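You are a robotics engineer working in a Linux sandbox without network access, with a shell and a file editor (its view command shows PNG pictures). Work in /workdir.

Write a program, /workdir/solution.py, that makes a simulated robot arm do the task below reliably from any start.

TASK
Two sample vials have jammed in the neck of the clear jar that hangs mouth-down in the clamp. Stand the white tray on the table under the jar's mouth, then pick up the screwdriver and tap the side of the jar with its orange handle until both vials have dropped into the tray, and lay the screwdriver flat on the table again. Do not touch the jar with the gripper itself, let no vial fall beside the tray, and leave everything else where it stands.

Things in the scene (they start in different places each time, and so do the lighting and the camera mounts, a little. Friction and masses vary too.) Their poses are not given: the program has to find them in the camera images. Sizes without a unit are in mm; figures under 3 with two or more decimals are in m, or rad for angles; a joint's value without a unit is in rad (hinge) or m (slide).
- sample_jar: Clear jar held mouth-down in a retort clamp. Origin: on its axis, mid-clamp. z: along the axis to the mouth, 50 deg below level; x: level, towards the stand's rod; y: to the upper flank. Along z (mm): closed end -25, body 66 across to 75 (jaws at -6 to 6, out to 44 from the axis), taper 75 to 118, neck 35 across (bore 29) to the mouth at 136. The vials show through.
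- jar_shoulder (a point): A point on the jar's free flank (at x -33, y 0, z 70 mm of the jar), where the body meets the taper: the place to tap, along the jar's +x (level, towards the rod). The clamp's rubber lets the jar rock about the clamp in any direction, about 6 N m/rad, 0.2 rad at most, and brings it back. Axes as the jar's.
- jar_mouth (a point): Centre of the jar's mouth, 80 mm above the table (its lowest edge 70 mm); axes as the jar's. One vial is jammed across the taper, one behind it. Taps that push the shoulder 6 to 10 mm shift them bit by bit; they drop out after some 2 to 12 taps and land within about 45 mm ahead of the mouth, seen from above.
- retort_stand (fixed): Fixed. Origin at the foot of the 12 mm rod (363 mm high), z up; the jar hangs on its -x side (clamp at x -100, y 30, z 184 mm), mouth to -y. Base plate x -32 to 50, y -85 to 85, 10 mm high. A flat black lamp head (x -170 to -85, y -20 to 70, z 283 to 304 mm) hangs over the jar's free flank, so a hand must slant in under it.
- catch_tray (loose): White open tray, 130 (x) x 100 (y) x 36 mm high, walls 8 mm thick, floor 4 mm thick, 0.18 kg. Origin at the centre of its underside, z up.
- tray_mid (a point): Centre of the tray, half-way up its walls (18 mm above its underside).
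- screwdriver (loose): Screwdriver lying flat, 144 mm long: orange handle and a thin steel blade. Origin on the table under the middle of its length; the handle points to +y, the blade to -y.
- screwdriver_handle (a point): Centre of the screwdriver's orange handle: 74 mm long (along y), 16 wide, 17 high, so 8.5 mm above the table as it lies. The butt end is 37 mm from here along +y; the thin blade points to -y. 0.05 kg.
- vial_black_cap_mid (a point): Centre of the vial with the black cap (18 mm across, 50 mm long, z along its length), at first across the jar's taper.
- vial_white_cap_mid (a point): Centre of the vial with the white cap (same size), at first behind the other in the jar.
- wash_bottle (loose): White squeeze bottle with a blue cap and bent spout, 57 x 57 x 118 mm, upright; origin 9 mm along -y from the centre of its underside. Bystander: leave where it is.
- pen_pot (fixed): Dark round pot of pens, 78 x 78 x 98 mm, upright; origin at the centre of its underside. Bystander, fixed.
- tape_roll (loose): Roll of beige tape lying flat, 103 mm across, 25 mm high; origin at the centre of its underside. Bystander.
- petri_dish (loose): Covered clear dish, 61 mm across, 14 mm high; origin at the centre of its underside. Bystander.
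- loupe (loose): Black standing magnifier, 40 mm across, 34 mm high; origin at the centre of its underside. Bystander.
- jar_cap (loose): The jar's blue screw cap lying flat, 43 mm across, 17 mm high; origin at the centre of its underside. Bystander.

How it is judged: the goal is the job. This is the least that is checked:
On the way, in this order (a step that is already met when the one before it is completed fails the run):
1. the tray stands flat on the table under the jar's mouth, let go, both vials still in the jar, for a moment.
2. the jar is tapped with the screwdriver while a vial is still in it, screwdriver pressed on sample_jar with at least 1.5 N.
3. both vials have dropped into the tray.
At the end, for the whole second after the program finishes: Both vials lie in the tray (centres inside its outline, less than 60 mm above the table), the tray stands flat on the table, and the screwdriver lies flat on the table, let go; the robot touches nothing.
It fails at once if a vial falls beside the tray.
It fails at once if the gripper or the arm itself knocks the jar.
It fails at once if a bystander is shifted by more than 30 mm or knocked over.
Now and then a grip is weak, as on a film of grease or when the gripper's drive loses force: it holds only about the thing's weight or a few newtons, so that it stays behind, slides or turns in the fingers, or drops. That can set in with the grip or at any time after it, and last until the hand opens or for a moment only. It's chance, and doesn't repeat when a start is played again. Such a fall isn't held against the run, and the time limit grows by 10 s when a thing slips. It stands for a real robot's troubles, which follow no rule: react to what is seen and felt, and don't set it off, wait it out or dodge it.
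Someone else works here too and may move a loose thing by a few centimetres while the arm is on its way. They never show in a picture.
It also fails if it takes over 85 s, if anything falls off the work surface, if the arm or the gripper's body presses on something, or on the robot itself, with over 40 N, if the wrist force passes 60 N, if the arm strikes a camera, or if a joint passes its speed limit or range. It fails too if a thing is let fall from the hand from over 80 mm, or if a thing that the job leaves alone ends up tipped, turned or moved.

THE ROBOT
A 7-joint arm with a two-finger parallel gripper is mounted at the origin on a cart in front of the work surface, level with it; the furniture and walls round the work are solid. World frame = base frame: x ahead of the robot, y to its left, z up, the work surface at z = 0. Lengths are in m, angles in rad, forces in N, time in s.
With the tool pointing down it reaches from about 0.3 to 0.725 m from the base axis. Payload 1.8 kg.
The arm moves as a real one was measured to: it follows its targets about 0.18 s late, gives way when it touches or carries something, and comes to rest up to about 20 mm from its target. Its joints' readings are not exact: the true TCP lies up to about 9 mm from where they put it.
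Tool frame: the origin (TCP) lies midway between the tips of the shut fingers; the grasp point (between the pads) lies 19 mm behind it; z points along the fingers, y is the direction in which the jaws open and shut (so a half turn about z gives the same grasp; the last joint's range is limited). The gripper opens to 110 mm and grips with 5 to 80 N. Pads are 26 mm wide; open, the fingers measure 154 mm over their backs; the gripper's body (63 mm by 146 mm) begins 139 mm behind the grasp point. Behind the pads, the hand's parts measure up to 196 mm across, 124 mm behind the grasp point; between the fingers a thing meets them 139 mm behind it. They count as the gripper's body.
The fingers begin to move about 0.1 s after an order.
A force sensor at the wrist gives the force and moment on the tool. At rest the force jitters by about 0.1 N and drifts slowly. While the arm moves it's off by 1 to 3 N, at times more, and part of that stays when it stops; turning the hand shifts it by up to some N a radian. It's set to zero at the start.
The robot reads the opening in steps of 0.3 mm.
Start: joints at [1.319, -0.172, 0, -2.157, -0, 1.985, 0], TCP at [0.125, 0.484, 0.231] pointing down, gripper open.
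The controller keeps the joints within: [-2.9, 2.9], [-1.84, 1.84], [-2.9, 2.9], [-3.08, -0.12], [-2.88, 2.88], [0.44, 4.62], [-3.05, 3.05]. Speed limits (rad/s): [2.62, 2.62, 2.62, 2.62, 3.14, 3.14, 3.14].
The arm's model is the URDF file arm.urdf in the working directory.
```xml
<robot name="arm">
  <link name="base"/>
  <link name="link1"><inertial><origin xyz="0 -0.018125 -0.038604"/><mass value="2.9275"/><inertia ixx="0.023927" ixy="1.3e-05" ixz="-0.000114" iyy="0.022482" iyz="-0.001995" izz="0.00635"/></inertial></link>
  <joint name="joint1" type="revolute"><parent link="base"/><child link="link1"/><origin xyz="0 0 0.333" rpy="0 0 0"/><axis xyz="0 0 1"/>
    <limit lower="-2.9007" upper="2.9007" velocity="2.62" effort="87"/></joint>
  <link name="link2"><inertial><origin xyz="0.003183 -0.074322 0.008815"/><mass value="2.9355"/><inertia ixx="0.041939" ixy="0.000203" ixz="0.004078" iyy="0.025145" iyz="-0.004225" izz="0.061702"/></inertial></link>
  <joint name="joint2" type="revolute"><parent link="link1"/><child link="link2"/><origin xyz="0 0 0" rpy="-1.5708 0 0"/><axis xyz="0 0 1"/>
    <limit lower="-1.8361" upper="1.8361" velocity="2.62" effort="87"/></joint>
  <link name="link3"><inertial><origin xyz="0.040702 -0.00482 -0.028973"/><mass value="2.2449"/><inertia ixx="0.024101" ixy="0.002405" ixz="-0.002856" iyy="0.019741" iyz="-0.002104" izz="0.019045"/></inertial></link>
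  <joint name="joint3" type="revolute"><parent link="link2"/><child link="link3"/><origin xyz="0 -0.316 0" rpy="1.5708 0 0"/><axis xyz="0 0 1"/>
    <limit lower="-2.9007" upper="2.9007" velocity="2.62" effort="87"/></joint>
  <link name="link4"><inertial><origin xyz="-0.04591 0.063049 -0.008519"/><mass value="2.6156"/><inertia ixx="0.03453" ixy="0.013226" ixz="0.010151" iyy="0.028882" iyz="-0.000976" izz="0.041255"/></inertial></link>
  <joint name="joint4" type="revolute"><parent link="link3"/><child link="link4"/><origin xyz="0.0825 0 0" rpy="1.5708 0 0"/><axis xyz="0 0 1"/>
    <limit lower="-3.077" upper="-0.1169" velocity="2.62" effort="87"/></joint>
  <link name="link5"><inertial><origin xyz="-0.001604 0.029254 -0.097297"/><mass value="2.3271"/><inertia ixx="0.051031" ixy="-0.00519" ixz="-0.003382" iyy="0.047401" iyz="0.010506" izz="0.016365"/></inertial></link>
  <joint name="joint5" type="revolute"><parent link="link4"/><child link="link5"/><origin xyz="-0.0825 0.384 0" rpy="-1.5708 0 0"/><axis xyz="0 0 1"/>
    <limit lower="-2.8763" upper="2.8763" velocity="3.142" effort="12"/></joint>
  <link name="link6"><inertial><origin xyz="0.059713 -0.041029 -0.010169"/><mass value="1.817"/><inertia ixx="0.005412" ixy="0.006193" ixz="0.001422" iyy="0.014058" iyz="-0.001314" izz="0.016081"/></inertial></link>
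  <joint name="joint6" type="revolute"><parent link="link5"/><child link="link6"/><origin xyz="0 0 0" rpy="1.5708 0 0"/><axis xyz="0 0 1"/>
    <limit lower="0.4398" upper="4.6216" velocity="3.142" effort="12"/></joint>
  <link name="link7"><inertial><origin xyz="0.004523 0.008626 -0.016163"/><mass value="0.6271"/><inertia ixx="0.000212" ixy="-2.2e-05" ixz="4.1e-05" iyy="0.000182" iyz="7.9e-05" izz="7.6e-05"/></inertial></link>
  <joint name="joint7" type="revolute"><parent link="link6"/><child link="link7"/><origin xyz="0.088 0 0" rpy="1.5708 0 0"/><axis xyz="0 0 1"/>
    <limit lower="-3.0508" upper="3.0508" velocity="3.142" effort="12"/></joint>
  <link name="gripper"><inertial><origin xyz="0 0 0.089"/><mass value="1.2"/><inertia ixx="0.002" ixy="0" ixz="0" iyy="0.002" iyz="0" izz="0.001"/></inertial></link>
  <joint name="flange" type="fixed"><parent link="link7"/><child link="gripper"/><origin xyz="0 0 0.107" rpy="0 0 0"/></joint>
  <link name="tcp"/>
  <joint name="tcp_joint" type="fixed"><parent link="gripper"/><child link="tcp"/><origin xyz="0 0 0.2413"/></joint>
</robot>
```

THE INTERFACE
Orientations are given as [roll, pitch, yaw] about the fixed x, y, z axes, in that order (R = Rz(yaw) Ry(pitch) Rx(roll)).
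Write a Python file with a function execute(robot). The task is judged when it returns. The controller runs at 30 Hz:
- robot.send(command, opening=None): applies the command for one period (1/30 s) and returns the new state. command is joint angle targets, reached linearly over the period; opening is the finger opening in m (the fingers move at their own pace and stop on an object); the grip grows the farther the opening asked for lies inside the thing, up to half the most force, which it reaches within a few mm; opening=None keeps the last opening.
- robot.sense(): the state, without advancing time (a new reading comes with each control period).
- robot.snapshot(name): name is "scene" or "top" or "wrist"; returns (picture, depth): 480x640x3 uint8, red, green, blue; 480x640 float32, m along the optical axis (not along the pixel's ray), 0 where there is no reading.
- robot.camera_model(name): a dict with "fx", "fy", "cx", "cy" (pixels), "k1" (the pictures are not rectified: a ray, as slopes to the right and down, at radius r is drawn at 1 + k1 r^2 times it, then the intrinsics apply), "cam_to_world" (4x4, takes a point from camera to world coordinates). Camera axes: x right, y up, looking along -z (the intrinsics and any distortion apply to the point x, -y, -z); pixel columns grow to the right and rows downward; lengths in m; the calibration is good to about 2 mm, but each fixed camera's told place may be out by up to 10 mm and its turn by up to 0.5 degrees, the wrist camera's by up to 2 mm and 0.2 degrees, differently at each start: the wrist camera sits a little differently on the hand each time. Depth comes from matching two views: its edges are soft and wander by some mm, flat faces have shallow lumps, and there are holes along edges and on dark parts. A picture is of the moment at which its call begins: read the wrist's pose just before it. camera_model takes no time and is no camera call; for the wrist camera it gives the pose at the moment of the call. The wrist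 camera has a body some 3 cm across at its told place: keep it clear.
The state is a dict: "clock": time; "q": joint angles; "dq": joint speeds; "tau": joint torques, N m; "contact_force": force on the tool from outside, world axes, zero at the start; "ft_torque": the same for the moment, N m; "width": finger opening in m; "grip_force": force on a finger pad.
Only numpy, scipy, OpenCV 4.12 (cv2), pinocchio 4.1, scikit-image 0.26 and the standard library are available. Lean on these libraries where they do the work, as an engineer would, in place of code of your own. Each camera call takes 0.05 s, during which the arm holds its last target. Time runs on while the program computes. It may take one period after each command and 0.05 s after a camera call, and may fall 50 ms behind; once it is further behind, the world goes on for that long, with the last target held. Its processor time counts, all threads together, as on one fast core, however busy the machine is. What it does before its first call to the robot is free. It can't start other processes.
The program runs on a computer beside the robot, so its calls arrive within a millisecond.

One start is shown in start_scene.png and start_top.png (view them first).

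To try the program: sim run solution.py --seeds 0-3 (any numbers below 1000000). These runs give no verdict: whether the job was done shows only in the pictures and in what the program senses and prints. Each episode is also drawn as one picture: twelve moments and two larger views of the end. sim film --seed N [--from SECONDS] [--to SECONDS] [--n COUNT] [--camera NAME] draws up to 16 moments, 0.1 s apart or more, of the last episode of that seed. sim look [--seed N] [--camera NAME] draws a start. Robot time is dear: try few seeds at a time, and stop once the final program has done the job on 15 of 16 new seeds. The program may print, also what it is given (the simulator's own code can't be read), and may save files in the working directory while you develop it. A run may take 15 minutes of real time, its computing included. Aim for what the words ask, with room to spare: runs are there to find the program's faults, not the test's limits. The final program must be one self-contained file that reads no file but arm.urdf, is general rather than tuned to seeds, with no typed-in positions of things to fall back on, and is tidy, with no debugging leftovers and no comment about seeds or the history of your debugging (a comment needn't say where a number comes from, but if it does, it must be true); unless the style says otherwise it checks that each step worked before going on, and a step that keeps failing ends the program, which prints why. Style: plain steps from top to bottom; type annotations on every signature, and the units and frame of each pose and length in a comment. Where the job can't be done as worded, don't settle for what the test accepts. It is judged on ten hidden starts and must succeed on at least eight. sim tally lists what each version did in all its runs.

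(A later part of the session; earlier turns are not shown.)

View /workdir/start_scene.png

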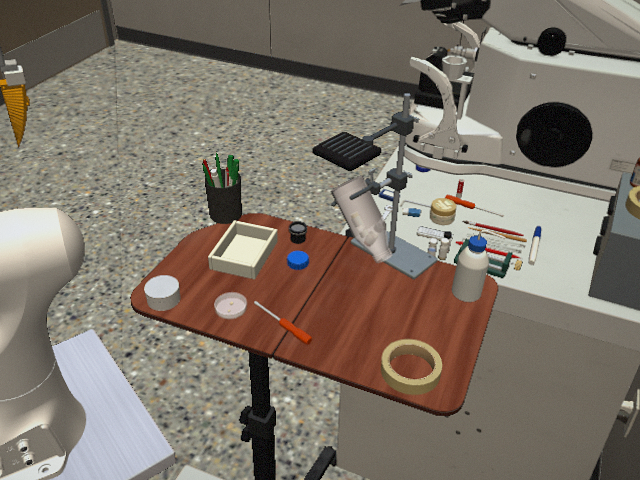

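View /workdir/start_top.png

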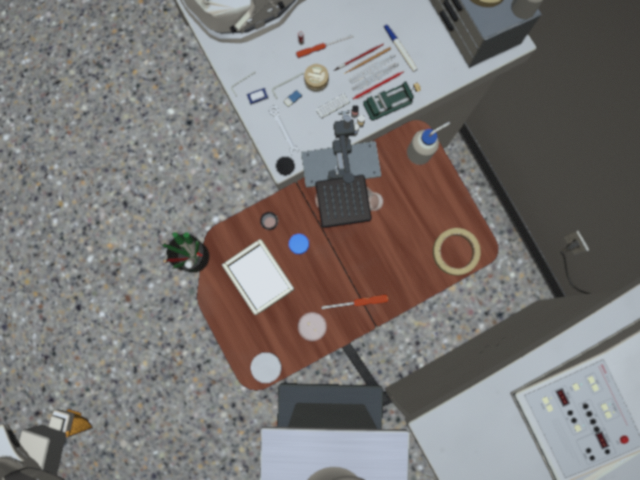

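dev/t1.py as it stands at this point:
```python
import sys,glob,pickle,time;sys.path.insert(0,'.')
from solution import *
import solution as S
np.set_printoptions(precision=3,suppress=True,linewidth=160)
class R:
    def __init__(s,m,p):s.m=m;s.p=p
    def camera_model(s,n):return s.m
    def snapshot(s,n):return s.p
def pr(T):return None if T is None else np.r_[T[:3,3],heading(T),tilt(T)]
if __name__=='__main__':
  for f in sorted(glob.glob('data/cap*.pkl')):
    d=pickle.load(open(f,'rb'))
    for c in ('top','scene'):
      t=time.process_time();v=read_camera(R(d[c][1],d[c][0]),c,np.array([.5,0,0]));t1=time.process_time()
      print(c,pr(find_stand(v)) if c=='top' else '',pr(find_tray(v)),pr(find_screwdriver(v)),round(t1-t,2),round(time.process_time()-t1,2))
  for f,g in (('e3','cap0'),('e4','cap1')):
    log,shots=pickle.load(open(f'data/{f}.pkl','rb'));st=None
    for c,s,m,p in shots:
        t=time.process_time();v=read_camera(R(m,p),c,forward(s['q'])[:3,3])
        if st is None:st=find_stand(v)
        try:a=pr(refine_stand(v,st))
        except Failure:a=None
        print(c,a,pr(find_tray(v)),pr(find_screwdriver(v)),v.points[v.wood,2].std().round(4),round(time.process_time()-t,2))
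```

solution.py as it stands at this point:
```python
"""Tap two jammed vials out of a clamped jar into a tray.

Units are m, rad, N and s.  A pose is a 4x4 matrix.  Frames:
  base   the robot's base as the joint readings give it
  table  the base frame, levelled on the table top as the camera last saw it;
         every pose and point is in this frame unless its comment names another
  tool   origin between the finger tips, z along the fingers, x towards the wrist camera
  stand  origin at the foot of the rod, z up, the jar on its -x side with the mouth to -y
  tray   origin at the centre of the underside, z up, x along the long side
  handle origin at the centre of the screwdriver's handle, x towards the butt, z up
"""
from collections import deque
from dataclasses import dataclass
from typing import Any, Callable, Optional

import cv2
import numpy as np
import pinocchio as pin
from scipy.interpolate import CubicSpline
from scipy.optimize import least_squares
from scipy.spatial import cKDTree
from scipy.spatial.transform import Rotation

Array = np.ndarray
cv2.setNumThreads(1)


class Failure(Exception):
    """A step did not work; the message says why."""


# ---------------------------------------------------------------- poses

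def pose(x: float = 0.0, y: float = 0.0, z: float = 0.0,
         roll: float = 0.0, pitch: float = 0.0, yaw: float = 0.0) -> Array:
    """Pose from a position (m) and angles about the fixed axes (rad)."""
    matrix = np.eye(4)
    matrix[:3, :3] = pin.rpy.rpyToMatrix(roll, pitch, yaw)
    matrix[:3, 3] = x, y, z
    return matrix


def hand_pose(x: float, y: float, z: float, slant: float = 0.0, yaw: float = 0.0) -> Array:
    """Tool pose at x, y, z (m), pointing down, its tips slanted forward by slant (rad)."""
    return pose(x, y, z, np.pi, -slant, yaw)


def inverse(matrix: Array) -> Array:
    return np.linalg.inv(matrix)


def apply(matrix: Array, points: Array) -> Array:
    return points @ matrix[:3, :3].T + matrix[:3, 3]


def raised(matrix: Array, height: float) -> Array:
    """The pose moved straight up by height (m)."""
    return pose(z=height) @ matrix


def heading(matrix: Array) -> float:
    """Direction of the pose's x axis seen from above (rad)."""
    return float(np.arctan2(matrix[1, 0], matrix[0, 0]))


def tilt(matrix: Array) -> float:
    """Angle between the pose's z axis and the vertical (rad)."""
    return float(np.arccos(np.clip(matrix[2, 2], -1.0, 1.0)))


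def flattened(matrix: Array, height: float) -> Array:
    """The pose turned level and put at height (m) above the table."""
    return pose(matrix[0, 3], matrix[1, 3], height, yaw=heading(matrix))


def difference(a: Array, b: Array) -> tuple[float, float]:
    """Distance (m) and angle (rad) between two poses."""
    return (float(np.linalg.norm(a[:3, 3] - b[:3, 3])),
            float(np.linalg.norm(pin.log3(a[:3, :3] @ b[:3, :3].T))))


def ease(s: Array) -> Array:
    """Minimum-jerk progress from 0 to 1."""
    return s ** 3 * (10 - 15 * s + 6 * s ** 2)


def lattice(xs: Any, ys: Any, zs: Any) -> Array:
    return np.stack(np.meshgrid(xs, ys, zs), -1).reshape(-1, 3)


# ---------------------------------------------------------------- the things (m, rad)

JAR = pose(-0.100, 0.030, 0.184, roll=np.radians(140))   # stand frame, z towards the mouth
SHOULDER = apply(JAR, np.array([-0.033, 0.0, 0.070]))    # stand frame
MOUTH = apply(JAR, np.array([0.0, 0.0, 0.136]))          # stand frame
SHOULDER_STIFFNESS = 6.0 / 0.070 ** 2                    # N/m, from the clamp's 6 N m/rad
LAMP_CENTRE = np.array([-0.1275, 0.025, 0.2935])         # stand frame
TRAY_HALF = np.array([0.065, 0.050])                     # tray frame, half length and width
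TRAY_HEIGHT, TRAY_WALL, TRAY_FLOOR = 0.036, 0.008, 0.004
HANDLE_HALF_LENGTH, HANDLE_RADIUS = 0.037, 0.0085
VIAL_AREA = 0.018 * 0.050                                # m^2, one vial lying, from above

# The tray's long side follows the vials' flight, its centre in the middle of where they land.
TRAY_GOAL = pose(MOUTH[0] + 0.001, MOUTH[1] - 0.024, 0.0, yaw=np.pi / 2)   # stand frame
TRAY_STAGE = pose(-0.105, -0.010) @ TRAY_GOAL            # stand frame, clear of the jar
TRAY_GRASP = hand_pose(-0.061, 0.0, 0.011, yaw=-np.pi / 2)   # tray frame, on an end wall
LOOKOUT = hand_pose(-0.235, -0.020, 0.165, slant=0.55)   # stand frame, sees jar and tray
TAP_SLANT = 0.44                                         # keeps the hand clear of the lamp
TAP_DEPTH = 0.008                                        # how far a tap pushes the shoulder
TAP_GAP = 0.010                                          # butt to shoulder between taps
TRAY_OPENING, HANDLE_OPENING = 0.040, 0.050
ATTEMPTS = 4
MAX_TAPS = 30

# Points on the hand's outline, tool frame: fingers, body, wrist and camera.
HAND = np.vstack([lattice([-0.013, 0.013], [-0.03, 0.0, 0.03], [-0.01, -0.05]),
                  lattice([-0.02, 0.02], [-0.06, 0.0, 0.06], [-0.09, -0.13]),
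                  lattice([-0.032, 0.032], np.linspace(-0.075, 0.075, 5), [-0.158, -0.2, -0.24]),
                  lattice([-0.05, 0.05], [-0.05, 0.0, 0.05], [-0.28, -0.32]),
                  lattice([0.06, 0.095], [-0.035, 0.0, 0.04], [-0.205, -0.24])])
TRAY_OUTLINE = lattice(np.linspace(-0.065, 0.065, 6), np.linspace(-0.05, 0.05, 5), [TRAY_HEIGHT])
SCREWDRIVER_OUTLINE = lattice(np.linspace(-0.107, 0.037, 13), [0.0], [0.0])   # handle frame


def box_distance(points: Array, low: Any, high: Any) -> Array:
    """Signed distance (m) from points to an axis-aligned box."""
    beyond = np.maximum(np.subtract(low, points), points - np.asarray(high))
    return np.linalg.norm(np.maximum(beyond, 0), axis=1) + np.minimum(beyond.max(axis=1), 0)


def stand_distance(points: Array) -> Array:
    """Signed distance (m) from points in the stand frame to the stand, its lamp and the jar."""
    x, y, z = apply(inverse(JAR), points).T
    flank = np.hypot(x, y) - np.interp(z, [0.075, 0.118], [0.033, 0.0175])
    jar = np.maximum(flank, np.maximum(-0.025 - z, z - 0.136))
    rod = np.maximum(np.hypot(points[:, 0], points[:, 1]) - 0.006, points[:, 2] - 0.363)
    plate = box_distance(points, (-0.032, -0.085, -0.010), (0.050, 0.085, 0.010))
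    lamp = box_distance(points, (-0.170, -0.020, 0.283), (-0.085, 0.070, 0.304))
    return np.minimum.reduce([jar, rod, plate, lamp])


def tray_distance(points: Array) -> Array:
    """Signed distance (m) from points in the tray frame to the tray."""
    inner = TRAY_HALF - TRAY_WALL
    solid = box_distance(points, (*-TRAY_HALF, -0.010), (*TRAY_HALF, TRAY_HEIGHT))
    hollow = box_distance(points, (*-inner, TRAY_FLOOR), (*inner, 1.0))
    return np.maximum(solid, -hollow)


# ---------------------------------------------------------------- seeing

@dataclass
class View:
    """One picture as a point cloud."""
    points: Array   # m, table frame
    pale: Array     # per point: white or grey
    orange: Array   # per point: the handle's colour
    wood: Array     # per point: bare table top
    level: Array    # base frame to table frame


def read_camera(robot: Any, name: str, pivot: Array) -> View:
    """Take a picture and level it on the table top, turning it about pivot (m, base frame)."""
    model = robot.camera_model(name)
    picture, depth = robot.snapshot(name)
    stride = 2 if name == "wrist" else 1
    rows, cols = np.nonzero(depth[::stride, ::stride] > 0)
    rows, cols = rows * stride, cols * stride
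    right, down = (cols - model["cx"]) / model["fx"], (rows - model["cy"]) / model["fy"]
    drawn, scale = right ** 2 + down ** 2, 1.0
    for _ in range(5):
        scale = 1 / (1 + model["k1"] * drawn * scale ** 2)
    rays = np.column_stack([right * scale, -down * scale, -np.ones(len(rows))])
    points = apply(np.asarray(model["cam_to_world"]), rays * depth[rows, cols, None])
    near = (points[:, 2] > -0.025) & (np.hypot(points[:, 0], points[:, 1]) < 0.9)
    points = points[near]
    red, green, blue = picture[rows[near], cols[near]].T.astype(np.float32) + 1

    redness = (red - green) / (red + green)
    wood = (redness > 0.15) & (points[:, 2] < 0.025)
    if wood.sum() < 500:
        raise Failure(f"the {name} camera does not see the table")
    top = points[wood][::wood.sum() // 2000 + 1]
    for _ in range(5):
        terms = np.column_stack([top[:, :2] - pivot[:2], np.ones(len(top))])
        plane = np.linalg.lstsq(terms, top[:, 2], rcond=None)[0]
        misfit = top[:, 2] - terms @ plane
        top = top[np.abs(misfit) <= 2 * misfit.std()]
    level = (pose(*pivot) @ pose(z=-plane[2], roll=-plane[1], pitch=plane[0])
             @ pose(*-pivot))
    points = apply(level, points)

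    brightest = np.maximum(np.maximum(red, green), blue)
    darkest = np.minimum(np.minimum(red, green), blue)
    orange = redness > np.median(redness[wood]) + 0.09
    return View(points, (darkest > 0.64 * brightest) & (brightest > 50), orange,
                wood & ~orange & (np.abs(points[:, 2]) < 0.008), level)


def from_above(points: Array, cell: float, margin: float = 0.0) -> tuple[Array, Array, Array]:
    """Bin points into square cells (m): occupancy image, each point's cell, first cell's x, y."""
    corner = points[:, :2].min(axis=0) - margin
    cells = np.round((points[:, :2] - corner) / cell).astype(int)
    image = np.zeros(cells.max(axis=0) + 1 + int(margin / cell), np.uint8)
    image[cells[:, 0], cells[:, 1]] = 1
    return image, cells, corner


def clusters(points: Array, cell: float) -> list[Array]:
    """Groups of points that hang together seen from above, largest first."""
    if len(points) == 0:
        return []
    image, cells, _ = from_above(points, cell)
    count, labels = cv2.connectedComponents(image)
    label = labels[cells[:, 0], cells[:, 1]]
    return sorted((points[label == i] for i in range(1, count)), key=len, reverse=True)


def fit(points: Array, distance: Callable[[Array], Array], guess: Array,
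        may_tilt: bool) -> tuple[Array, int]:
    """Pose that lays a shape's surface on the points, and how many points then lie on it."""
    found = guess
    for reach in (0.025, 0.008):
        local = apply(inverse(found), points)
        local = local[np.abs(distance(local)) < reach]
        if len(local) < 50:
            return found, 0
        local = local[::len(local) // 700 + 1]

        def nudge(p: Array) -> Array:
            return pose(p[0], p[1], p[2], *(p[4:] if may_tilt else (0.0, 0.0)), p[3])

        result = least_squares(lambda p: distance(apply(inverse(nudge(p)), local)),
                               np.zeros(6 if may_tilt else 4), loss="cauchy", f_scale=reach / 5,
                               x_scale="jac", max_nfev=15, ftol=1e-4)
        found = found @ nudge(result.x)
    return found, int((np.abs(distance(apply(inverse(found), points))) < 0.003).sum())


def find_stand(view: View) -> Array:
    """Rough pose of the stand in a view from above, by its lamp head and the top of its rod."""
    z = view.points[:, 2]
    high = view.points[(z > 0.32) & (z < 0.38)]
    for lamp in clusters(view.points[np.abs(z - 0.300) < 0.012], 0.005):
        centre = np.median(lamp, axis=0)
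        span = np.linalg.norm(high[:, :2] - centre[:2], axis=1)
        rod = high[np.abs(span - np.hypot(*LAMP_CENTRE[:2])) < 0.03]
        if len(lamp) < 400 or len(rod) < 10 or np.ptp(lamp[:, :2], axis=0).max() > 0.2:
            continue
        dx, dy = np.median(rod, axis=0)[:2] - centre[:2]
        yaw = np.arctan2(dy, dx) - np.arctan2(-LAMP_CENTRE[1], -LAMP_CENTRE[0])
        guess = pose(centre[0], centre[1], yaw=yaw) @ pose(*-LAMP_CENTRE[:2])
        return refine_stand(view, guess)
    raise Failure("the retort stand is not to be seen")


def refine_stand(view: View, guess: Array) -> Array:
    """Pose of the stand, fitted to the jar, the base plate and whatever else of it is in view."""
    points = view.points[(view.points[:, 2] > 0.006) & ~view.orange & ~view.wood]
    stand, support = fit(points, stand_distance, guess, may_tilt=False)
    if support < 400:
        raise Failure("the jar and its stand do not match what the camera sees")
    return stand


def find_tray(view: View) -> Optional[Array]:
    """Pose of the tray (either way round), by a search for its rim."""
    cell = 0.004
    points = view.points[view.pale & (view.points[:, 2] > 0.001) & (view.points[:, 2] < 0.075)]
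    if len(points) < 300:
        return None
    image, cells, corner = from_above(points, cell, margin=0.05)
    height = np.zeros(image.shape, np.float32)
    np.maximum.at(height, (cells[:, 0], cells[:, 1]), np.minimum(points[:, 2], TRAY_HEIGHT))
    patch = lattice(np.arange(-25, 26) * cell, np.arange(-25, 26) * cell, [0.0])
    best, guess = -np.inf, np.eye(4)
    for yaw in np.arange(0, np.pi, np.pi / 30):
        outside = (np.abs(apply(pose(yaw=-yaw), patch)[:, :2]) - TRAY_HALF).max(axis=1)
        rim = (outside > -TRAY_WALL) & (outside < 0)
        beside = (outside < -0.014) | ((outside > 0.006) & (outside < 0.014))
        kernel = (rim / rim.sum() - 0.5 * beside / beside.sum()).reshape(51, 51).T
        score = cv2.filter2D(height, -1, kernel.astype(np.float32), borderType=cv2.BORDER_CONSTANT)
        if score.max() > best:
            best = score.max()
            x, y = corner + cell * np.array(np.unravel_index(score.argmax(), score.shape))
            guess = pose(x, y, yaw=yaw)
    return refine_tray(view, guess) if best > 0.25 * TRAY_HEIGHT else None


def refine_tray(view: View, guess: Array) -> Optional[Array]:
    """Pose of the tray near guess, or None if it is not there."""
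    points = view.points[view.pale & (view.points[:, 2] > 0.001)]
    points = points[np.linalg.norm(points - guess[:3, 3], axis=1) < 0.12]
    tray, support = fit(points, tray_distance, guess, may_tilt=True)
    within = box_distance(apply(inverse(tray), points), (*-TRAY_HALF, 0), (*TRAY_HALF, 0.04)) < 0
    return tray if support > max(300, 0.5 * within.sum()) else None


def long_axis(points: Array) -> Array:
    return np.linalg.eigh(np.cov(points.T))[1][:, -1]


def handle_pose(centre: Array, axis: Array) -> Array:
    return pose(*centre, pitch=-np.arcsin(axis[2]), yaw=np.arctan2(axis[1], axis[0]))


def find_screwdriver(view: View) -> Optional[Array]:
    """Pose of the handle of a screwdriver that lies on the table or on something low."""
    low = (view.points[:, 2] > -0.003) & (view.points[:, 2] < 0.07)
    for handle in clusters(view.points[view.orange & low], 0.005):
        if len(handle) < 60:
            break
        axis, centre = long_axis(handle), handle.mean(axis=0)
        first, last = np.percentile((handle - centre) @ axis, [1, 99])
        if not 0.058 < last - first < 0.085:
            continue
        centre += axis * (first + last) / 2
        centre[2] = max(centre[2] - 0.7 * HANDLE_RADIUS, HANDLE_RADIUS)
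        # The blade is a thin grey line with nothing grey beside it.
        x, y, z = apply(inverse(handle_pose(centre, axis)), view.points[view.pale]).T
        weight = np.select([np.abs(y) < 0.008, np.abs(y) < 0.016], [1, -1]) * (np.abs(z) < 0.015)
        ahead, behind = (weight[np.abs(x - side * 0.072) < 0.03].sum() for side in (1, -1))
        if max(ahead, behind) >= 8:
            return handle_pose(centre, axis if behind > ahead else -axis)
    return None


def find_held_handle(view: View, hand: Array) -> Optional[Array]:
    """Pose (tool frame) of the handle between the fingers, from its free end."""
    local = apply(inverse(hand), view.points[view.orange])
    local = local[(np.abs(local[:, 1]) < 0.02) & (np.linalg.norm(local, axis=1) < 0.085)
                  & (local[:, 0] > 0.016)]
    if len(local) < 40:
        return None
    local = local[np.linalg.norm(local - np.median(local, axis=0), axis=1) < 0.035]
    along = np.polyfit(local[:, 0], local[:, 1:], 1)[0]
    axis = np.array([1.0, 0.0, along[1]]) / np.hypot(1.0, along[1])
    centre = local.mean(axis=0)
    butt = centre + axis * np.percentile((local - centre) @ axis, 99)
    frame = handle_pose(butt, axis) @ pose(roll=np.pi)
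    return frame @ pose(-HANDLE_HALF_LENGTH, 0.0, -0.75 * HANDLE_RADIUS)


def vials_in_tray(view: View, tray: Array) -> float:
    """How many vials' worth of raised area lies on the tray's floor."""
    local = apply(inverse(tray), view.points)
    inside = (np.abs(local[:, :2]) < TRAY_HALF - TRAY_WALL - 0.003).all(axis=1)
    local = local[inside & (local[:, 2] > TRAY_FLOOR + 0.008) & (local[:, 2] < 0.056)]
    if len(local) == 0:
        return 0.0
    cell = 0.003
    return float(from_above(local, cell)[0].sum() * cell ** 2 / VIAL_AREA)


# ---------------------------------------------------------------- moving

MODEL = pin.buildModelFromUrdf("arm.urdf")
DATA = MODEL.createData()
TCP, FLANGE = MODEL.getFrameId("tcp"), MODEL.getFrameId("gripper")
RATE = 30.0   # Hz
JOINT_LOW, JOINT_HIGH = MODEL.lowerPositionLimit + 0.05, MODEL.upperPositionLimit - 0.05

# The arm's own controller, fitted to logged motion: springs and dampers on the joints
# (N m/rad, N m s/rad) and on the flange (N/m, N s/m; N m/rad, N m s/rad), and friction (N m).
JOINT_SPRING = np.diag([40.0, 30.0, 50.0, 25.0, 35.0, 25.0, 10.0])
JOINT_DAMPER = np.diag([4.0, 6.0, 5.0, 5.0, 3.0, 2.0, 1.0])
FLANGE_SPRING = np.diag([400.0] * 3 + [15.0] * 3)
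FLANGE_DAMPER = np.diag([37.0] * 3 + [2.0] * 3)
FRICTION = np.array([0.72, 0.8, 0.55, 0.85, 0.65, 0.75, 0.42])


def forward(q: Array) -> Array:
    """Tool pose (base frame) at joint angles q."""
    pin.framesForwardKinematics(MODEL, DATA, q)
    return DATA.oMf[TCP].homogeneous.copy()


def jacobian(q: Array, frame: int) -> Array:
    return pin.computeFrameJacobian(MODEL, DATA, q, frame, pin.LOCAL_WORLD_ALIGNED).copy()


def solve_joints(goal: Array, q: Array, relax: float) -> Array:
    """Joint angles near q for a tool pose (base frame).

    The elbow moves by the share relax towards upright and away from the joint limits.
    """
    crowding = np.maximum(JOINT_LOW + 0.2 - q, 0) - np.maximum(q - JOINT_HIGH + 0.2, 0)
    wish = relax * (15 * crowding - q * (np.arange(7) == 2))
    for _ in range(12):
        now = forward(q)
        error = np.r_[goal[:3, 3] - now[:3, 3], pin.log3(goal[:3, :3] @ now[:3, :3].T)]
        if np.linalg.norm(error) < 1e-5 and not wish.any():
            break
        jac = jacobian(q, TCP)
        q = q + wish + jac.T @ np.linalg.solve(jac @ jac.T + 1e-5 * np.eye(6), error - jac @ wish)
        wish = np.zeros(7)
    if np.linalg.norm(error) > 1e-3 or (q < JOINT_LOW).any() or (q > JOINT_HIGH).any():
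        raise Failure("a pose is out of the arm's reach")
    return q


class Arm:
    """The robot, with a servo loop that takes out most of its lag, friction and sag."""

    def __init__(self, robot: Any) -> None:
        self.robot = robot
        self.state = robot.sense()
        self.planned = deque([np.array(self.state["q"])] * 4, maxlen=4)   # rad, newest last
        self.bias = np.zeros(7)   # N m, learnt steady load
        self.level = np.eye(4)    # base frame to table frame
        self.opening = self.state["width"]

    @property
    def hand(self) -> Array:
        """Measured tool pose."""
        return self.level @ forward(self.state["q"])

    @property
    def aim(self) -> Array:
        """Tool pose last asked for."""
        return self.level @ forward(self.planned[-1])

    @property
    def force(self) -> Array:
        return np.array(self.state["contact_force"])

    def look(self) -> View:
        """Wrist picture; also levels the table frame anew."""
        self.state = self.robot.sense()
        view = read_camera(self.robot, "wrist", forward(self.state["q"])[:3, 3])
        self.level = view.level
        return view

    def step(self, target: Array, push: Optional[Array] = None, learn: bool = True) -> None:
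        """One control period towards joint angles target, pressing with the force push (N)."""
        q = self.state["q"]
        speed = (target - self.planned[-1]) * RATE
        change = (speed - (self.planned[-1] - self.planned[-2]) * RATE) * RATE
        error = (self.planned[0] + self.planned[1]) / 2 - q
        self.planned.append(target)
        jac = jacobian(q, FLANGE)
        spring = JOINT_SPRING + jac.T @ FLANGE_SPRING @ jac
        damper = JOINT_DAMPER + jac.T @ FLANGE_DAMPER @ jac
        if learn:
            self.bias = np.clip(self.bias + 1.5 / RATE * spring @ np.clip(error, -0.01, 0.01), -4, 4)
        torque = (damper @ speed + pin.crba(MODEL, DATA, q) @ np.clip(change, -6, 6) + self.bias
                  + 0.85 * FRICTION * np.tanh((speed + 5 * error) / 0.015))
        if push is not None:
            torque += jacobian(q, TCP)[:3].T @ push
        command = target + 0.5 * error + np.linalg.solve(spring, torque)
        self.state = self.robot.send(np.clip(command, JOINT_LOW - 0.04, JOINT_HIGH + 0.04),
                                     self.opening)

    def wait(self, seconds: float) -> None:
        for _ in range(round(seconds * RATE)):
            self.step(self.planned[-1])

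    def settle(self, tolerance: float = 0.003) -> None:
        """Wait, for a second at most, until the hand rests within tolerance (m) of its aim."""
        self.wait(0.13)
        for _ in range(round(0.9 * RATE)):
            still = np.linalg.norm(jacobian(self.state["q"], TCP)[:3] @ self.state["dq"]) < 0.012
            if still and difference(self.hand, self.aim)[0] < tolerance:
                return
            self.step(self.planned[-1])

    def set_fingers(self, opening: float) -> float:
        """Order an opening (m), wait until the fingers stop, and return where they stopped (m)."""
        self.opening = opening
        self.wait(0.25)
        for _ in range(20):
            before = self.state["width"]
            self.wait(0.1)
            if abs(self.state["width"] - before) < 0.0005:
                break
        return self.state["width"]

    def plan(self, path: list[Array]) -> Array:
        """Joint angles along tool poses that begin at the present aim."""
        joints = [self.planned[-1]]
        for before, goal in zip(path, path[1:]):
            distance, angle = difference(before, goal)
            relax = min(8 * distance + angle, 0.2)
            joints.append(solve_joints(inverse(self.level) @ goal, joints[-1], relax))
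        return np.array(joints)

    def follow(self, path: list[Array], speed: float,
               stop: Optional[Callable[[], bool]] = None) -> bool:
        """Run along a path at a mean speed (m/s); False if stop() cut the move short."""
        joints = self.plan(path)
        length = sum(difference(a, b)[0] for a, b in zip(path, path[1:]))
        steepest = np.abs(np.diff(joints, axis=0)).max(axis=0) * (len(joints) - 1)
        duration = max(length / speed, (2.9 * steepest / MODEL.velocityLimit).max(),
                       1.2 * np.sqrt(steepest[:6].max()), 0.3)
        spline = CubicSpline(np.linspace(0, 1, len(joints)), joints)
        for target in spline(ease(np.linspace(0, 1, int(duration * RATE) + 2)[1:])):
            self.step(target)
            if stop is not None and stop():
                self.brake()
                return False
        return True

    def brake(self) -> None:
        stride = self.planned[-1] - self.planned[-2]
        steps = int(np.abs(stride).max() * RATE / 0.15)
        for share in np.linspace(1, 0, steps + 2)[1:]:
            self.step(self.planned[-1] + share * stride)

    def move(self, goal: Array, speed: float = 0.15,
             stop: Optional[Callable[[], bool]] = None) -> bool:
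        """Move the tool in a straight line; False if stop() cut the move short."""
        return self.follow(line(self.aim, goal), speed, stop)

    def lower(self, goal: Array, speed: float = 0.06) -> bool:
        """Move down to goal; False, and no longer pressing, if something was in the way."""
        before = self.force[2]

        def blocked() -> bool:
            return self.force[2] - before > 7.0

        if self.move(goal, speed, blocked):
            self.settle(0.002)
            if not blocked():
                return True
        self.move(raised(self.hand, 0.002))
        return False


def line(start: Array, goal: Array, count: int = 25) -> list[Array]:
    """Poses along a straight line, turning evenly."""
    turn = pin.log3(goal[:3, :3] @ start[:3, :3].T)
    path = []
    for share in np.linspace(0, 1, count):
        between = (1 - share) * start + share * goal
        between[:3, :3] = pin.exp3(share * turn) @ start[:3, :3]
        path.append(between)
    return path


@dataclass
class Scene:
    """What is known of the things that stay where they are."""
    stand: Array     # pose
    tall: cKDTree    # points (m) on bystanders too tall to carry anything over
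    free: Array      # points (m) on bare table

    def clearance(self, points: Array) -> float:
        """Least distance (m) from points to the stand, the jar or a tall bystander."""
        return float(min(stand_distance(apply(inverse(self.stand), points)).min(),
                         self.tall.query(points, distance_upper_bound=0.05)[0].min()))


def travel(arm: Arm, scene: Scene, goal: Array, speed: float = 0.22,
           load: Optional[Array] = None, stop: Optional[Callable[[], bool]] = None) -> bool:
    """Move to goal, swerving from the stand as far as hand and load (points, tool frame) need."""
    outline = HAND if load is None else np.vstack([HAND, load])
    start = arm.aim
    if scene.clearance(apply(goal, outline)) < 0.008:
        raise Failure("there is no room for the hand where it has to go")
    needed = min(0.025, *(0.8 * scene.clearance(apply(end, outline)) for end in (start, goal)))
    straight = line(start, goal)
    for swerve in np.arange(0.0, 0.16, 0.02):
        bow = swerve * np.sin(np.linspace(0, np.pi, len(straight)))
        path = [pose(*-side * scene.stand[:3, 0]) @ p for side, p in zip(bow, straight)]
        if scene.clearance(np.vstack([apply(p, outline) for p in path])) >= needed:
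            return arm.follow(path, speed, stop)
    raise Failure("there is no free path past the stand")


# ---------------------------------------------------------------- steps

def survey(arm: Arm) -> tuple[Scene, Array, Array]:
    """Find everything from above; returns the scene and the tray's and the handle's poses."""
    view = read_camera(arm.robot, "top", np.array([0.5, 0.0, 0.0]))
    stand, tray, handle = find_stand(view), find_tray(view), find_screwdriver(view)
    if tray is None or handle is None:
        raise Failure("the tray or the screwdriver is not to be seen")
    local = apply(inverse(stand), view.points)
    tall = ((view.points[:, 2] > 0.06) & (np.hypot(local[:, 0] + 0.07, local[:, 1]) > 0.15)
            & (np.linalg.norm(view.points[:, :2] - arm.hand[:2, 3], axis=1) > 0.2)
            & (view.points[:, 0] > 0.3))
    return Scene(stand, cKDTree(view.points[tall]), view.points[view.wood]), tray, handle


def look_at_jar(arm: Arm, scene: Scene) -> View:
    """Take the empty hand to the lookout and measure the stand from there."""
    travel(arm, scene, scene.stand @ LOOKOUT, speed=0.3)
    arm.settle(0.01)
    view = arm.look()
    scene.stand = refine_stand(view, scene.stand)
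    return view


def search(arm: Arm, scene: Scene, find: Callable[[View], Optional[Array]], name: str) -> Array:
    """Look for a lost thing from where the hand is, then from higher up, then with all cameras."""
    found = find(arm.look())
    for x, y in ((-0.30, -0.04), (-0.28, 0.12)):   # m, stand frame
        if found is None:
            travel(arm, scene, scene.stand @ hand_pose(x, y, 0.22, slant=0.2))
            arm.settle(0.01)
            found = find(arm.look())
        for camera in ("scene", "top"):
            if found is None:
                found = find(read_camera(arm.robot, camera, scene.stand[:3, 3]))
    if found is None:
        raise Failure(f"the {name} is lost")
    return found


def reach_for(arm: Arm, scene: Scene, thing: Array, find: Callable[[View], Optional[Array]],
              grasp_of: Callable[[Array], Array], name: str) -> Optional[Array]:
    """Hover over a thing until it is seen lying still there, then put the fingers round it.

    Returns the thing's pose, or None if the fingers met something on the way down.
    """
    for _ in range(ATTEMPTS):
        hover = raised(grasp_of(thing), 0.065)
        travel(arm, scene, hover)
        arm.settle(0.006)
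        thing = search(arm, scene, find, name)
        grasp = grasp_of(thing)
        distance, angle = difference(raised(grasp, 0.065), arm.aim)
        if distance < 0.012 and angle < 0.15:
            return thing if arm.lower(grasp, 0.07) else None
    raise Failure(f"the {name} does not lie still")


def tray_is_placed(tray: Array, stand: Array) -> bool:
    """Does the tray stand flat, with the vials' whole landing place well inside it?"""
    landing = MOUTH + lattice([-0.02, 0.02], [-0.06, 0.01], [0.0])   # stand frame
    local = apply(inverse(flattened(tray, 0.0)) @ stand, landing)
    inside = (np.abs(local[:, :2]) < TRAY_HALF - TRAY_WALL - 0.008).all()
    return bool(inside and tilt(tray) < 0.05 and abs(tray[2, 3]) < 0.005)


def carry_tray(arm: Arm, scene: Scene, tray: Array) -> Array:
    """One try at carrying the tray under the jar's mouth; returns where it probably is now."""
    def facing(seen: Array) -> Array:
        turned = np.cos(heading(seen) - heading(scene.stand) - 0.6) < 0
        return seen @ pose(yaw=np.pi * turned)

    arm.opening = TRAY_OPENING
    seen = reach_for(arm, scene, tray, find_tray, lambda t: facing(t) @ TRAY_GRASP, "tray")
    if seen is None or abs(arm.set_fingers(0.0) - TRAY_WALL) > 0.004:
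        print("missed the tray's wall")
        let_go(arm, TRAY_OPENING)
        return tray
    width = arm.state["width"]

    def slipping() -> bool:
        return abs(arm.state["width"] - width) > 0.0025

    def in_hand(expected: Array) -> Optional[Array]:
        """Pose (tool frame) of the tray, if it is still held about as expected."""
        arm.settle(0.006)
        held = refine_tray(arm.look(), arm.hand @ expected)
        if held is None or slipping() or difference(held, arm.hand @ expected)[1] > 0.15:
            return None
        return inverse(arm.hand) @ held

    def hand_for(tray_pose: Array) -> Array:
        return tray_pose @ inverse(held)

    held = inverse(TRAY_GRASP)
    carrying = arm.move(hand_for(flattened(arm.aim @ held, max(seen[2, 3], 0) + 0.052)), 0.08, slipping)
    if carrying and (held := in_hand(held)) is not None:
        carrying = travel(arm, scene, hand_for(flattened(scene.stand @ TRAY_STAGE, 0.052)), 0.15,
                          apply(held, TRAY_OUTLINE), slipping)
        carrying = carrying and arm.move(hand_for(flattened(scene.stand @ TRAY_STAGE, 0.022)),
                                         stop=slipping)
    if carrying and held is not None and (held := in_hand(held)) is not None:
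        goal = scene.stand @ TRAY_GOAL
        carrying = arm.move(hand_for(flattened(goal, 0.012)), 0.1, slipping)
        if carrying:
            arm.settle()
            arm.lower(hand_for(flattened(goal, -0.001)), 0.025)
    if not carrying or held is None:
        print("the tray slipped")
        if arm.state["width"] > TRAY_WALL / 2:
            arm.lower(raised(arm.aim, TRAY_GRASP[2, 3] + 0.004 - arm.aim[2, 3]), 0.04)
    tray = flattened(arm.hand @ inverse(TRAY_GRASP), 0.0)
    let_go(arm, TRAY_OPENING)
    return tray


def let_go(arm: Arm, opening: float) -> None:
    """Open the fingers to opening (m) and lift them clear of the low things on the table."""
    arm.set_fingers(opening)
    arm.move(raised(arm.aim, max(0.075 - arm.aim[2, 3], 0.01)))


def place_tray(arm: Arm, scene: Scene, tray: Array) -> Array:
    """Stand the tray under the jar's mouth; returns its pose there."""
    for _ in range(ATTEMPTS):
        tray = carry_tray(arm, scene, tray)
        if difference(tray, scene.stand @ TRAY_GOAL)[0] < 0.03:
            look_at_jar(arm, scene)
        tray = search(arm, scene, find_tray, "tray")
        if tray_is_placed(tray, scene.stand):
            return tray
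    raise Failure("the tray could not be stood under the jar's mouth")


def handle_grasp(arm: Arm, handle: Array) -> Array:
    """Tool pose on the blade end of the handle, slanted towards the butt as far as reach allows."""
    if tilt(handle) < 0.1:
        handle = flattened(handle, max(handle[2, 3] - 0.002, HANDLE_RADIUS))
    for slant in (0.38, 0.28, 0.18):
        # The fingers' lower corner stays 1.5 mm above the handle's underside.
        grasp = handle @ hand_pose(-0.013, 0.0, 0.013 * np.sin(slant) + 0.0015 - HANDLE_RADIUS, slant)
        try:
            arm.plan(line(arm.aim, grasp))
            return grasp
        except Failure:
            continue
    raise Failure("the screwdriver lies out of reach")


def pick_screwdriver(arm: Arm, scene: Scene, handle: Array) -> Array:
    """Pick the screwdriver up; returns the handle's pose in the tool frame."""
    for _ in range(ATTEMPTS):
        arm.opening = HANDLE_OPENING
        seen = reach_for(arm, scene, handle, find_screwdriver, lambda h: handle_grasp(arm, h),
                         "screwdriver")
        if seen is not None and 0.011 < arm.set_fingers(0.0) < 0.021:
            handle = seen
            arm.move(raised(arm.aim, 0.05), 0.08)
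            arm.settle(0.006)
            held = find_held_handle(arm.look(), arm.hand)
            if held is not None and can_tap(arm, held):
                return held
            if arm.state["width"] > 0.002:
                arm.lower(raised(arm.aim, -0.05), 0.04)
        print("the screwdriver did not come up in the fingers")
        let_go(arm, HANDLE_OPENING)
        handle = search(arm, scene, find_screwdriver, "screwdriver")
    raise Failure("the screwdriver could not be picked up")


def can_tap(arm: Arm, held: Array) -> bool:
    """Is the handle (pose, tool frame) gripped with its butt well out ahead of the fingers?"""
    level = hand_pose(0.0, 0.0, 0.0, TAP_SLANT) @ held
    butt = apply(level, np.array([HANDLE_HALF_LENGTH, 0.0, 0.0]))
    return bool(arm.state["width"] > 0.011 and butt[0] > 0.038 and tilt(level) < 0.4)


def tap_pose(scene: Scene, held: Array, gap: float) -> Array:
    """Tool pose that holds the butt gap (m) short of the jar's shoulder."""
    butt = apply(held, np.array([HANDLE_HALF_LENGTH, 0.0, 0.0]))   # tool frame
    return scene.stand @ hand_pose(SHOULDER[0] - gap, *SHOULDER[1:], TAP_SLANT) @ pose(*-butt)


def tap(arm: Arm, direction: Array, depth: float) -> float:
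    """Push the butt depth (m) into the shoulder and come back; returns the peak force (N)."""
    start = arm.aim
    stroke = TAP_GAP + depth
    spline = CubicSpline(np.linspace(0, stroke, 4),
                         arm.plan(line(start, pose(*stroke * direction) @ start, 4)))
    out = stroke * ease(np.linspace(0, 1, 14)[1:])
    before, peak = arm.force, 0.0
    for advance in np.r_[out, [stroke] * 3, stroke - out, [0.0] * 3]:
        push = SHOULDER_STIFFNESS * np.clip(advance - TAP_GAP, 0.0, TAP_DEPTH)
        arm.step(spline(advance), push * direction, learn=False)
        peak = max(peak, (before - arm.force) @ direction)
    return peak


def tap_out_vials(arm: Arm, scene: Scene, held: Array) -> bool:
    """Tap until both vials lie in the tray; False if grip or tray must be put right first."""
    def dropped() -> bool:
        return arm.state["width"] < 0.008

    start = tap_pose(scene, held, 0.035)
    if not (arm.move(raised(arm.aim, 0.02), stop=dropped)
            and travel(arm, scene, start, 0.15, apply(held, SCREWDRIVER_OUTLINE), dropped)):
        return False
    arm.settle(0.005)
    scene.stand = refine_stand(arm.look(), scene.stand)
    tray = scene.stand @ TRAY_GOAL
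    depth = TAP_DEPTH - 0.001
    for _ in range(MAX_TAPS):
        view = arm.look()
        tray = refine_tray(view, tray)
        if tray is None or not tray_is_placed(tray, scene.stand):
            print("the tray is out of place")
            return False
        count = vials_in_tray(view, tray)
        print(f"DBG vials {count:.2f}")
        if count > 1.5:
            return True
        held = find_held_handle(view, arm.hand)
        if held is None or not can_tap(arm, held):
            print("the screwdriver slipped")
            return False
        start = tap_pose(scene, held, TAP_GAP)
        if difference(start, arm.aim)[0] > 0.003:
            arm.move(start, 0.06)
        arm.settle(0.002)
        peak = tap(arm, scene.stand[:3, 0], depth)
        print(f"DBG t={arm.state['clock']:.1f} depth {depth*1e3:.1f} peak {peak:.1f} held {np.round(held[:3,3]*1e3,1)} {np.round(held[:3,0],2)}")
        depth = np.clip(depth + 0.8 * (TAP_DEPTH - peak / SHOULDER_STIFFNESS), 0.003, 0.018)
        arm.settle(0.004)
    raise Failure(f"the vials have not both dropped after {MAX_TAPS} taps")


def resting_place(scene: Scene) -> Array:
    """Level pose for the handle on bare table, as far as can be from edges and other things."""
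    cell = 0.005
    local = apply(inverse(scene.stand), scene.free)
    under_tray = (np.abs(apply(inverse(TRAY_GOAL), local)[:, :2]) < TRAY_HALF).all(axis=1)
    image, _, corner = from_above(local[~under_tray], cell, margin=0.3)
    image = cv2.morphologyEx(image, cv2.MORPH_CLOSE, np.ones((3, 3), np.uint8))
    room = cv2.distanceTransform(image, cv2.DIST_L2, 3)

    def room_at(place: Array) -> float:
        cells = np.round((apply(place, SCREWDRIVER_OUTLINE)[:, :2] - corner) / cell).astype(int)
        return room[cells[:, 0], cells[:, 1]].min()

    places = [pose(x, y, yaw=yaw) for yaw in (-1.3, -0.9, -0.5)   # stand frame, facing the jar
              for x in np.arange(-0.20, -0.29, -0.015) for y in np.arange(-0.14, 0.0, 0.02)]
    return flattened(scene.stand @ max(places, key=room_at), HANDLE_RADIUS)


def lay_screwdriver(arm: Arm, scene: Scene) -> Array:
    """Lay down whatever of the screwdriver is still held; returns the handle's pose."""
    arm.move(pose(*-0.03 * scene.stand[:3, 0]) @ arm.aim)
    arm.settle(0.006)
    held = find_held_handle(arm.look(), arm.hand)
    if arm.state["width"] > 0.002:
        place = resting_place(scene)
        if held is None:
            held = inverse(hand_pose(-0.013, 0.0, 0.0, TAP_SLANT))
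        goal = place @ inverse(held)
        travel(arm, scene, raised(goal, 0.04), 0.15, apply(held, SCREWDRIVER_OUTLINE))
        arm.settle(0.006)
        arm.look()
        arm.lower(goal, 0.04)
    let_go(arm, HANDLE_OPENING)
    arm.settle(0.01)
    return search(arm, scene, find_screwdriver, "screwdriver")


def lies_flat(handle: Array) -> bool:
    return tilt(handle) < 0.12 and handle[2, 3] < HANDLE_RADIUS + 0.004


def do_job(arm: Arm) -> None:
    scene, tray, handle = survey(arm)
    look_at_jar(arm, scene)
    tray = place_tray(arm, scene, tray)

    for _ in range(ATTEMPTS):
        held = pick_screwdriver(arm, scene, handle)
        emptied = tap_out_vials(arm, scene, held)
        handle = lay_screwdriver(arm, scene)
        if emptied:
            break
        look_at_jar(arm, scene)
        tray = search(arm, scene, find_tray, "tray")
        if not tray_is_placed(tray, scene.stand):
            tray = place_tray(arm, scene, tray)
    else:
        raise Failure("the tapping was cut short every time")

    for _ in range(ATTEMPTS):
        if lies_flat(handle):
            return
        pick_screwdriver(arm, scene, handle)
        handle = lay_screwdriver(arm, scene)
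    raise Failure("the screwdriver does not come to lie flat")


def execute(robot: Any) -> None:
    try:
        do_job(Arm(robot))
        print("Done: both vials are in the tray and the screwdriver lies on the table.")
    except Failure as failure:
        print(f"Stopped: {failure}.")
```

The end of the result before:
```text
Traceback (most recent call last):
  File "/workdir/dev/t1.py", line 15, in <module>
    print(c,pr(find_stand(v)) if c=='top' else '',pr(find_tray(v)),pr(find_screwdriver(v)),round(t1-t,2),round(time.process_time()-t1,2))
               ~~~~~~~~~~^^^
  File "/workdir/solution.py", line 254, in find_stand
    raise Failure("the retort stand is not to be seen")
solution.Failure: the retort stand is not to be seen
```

```bash
cd /workdir; cat > dev/t2.py <<'E'
from t1 import *
d=pickle.load(open('data/cap0.pkl','rb'));c='top'
v=read_camera(R(d[c][1],d[c][0]),c,np.array([.5,0,0]));print(v.level,v.points[v.wood].std(0))
z=v.points[:,2]
for l in clusters(v.points[abs(z-.3)<.012],.005)[:6]:print(len(l),np.median(l,0),np.ptp(l,axis=0))
p=v.points[(abs(v.points[:,0]-.68)<.1)&(abs(v.points[:,1])<.1)&(z>.25)];print(np.histogram(p[:,2],np.arange(.25,.4,.01)))
E
python dev/t2.py
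```

```text
[[ 1.     0.    -0.004  0.   ]
 [ 0.     1.     0.004 -0.   ]
 [ 0.004 -0.004  1.     0.003]
 [ 0.     0.     0.     1.   ]] [0.125 0.162 0.003]
2188 [0.576 0.012 0.301] [0.201 0.111 0.024]
66 [0.181 0.464 0.3  ] [0.038 0.031 0.023]
7 [ 0.102 -0.026  0.304] [0.008 0.017 0.016]
3 [0.107 0.005 0.295] [0.004 0.006 0.022]
3 [0.162 0.612 0.305] [0.002 0.01  0.02 ]
2 [ 0.11  -0.009  0.306] [0.002 0.002 0.006]
(array([ 10,  25,  43,  80, 389, 552, 122,  64,  24,  20,  21,   5,   0,   0,   0]), array([0.25, 0.26, 0.27, 0.28, 0.29, 0.3 , 0.31, 0.32, 0.33, 0.34, 0.35, 0.36, 0.37, 0.38, 0.39, 0.4 ]))
```

```bash
cd /workdir; python - <<'E'
s=open('solution.py').read()
a=s.index('    high = view.points[(z > 0.32)');b=s.index('def refine_stand')
s=s[:a]+'''    high = view.points[(z > 0.32) & (z < 0.38)]
    for group in clusters(view.points[np.abs(z - 0.300) < 0.012], 0.005):
        # The lamp head is the broad part of the group; the rest is the thin arm it hangs on.
        image, cells, _ = from_above(group, 0.005, margin=0.01)
        image = cv2.morphologyEx(image, cv2.MORPH_CLOSE, np.ones((3, 3), np.uint8))
        image = cv2.morphologyEx(image, cv2.MORPH_OPEN, np.ones((9, 9), np.uint8))
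        lamp = group[image[cells[:, 0], cells[:, 1]] > 0]
        if len(lamp) < 400 or np.ptp(lamp[:, :2], axis=0).max() > 0.15:
            continue
        centre = lamp.mean(axis=0)
        span = np.linalg.norm(high[:, :2] - centre[:2], axis=1)
        rod = high[np.abs(span - np.hypot(*LAMP_CENTRE[:2])) < 0.03]
        if len(rod) >= 10:
            dx, dy = np.median(rod, axis=0)[:2] - centre[:2]
            yaw = np.arctan2(dy, dx) - np.arctan2(-LAMP_CENTRE[1], -LAMP_CENTRE[0])
            return refine_stand(view, pose(*centre[:2], yaw=yaw) @ pose(*-LAMP_CENTRE[:2]))
    raise Failure("the retort stand is not to be seen")


'''+s[b:]
open('solution.py','w').write(s)
E
OMP_NUM_THREADS=1 python dev/t1.py
```

```text
top [ 0.694  0.049 -0.002  0.531  0.   ] [0.44  0.198 0.001 3.081 0.008] [ 0.414 -0.099  0.009 -1.318  0.059] 0.03 0.24
scene  [0.451 0.184 0.001 3.077 0.054] [ 0.424 -0.11   0.009 -1.308  0.054] 0.02 0.12
top [ 0.688 -0.012 -0.002  0.379  0.   ] [0.451 0.166 0.    0.623 0.025] [ 0.425 -0.103  0.009 -1.294  0.008] 0.02 0.23
scene  [0.444 0.169 0.002 0.657 0.016] [ 0.423 -0.091  0.009 -1.321  0.018] 0.02 0.2
top [ 0.694  0.03  -0.001  0.464  0.   ] [0.44  0.145 0.001 3.038 0.024] [ 0.433 -0.101  0.009 -1.036  0.052] 0.02 0.23
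scene  [0.448 0.144 0.001 3.057 0.048] [ 0.441 -0.101  0.009 -1.1    0.052] 0.02 0.2
top [ 0.722 -0.001 -0.003  0.151  0.   ] [0.458 0.188 0.002 0.623 0.039] [ 0.435 -0.075  0.009 -0.838  0.069] 0.02 0.24
scene  [ 0.465  0.188 -0.001  0.592  0.011] [ 0.438 -0.074  0.009 -0.871  0.021] 0.02 0.12
top [ 0.678  0.008 -0.002  0.072  0.   ] [ 0.451  0.155 -0.     0.385  0.024] [ 0.43  -0.103  0.009 -1.099  0.023] 0.02 0.22
scene  [0.453 0.157 0.002 0.416 0.022] [ 0.432 -0.102  0.009 -1.132  0.013] 0.02 0.2
top [ 0.695  0.036 -0.002  0.076  0.   ] [0.436 0.164 0.001 3.056 0.032] [ 0.427 -0.068  0.009 -1.39   0.001] 0.02 0.22
scene  [ 0.436  0.152  0.001 -0.037  0.061] [ 0.426 -0.077  0.009 -1.38   0.006] 0.02 0.21
top [ 0.732  0.031 -0.001  0.109  0.   ] [0.45  0.173 0.001 3.009 0.026] [ 0.45  -0.122  0.009 -1.147  0.   ] 0.03 0.23
scene  [0.437 0.164 0.002 3.049 0.054] [ 0.435 -0.129  0.009 -1.165  0.016] 0.02 0.2
top [ 0.711  0.019 -0.003  0.543  0.   ] [0.459 0.19  0.001 0.035 0.031] [ 0.422 -0.086  0.009 -1.291  0.01 ] 0.03 0.24
scene  [0.459 0.19  0.002 0.015 0.019] [ 0.419 -0.082  0.009 -1.345  0.082] 0.02 0.21
top [ 0.714  0.032 -0.002  0.026  0.   ] [0.459 0.197 0.001 0.538 0.037] [ 0.444 -0.11   0.009 -0.802  0.003] 0.04 0.23
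scene  [0.459 0.191 0.002 0.554 0.037] [ 0.441 -0.117  0.009 -0.837  0.028] 0.02 0.13
top [ 0.703 -0.001 -0.002  0.036  0.   ] [0.461 0.181 0.001 0.199 0.007] [ 0.448 -0.09   0.009 -1.38   0.031] 0.02 0.24
scene  [0.446 0.184 0.    0.153 0.015] [ 0.433 -0.087  0.009 -1.382  0.   ] 0.02 0.13
top [ 0.714  0.025 -0.002  0.192  0.   ] [0.453 0.195 0.001 0.482 0.041] [ 0.421 -0.106  0.009 -1.485  0.055] 0.02 0.23
scene  [0.448 0.194 0.003 0.481 0.045] [ 0.418 -0.106  0.009 -1.498  0.019] 0.02 0.12
top [ 0.701 -0.001 -0.001  0.218  0.   ] [0.428 0.19  0.001 0.438 0.034] [ 0.422 -0.127  0.009 -1.184  0.008] 0.03 0.24
scene  [0.431 0.203 0.003 0.439 0.021] [ 0.423 -0.116  0.009 -1.162  0.042] 0.02 0.2
top [ 0.716  0.013 -0.003  0.078  0.   ] [0.446 0.191 0.    2.919 0.006] [ 0.444 -0.065  0.009 -1.072  0.029] 0.03 0.24
scene  [0.443 0.182 0.002 2.982 0.075] [ 0.44  -0.071  0.009 -1.067  0.004] 0.02 0.13
top [ 0.709  0.03  -0.002  0.129  0.   ] [0.443 0.164 0.001 0.084 0.011] [ 0.461 -0.077  0.009 -0.769  0.018] 0.04 0.23
scene  [0.444 0.17  0.002 0.063 0.052] [ 0.458 -0.071  0.009 -0.774  0.002] 0.02 0.22
top [ 0.722  0.002 -0.001  0.464  0.   ] [0.44  0.19  0.002 0.376 0.004] [ 0.447 -0.082  0.009 -0.963  0.053] 0.03 0.22
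scene  [0.424 0.189 0.002 0.396 0.039] [ 0.428 -0.082  0.009 -0.966  0.008] 0.02 0.13
top [ 0.696  0.048 -0.002  0.546  0.   ] [0.44  0.195 0.    3.098 0.03 ] [ 0.414 -0.101  0.009 -1.318  0.079] 0.0033 0.31
scene [ 0.711  0.033 -0.001  0.468  0.   ] [ 0.451  0.186 -0.     3.069  0.017] [ 0.423 -0.11   0.009 -1.314  0.039] 0.0025 0.24
wrist [0.71  0.022 0.    0.445 0.   ] [0.455 0.181 0.    3.041 0.004] None 0.0011 0.11
wrist [0.711 0.025 0.    0.451 0.   ] [0.456 0.183 0.    3.055 0.002] None 0.001 0.1
scene [ 0.711  0.033 -0.002  0.47   0.   ] [0.448 0.185 0.001 3.07  0.029] [ 0.423 -0.11   0.009 -1.311  0.037] 0.0024 0.27
top [ 0.7    0.048 -0.002  0.461  0.   ] [0.441 0.197 0.001 3.083 0.008] None 0.0033 0.26
wrist [0.716 0.029 0.    0.439 0.   ] None [ 0.426 -0.109  0.009 -1.329  0.018] 0.0009 0.09
wrist None None [ 0.426 -0.108  0.009 -1.332  0.013] 0.0009 0.05
wrist [0.705 0.03  0.    0.446 0.   ] [0.453 0.18  0.    3.048 0.005] None 0.001 0.1
wrist [0.671 0.052 0.    0.34  0.   ] [0.453 0.181 0.    3.056 0.001] None 0.0009 0.1
scene [ 0.71   0.036 -0.002  0.497  0.   ] [ 0.45   0.184  0.002 -0.023  0.041] None 0.0024 0.18
wrist [0.702 0.029 0.    0.42  0.   ] [0.453 0.18  0.    3.051 0.001] None 0.001 0.1
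scene [ 0.711  0.032 -0.003  0.469  0.   ] [0.451 0.184 0.005 3.064 0.168] [ 0.424 -0.109  0.009 -1.326  0.048] 0.0025 0.19
top [ 0.701 -0.001 -0.002  0.049  0.   ] [0.46  0.18  0.    0.184 0.003] [ 0.447 -0.091  0.009 -1.38   0.03 ] 0.0033 0.28
scene [ 0.688  0.004 -0.     0.073  0.   ] [0.447 0.178 0.002 0.251 0.007] [ 0.433 -0.086  0.009 -1.446  0.065] 0.0024 0.18
wrist [ 0.699 -0.016  0.     0.044  0.   ] [0.461 0.172 0.    0.154 0.004] None 0.0011 0.11
wrist [ 0.7   -0.014  0.     0.04   0.   ] [0.462 0.174 0.    0.156 0.002] None 0.001 0.1
scene [ 0.69   0.002 -0.002  0.055  0.   ] [0.447 0.181 0.002 0.197 0.03 ] [ 0.433 -0.085  0.009 -1.441  0.056] 0.0025 0.18
top [ 0.704 -0.002 -0.002  0.038  0.   ] [ 0.46   0.18  -0.     0.209  0.009] None 0.0033 0.25
wrist [ 0.703 -0.008  0.     0.049  0.   ] None [ 0.444 -0.091  0.009 -1.392  0.012] 0.0009 0.09
wrist None None None 0.0008 0.07
wrist [ 0.698 -0.015  0.     0.032  0.   ] [0.477 0.163 0.    0.153 0.002] None 0.001 0.1
wrist [ 0.697 -0.007  0.     0.012  0.   ] [0.476 0.164 0.    0.156 0.001] None 0.001 0.11
scene [ 0.69   0.004 -0.002  0.065  0.   ] [0.464 0.174 0.002 0.207 0.052] [ 0.432 -0.085  0.009 -1.398  0.021] 0.0026 0.28
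wrist [0.697 0.014 0.    0.036 0.   ] [0.476 0.163 0.    0.152 0.002] None 0.001 0.1
scene [ 0.69   0.003 -0.001  0.058  0.   ] [0.463 0.173 0.001 0.188 0.022] [ 0.433 -0.085  0.009 -1.422  0.035] 0.0025 0.19
```

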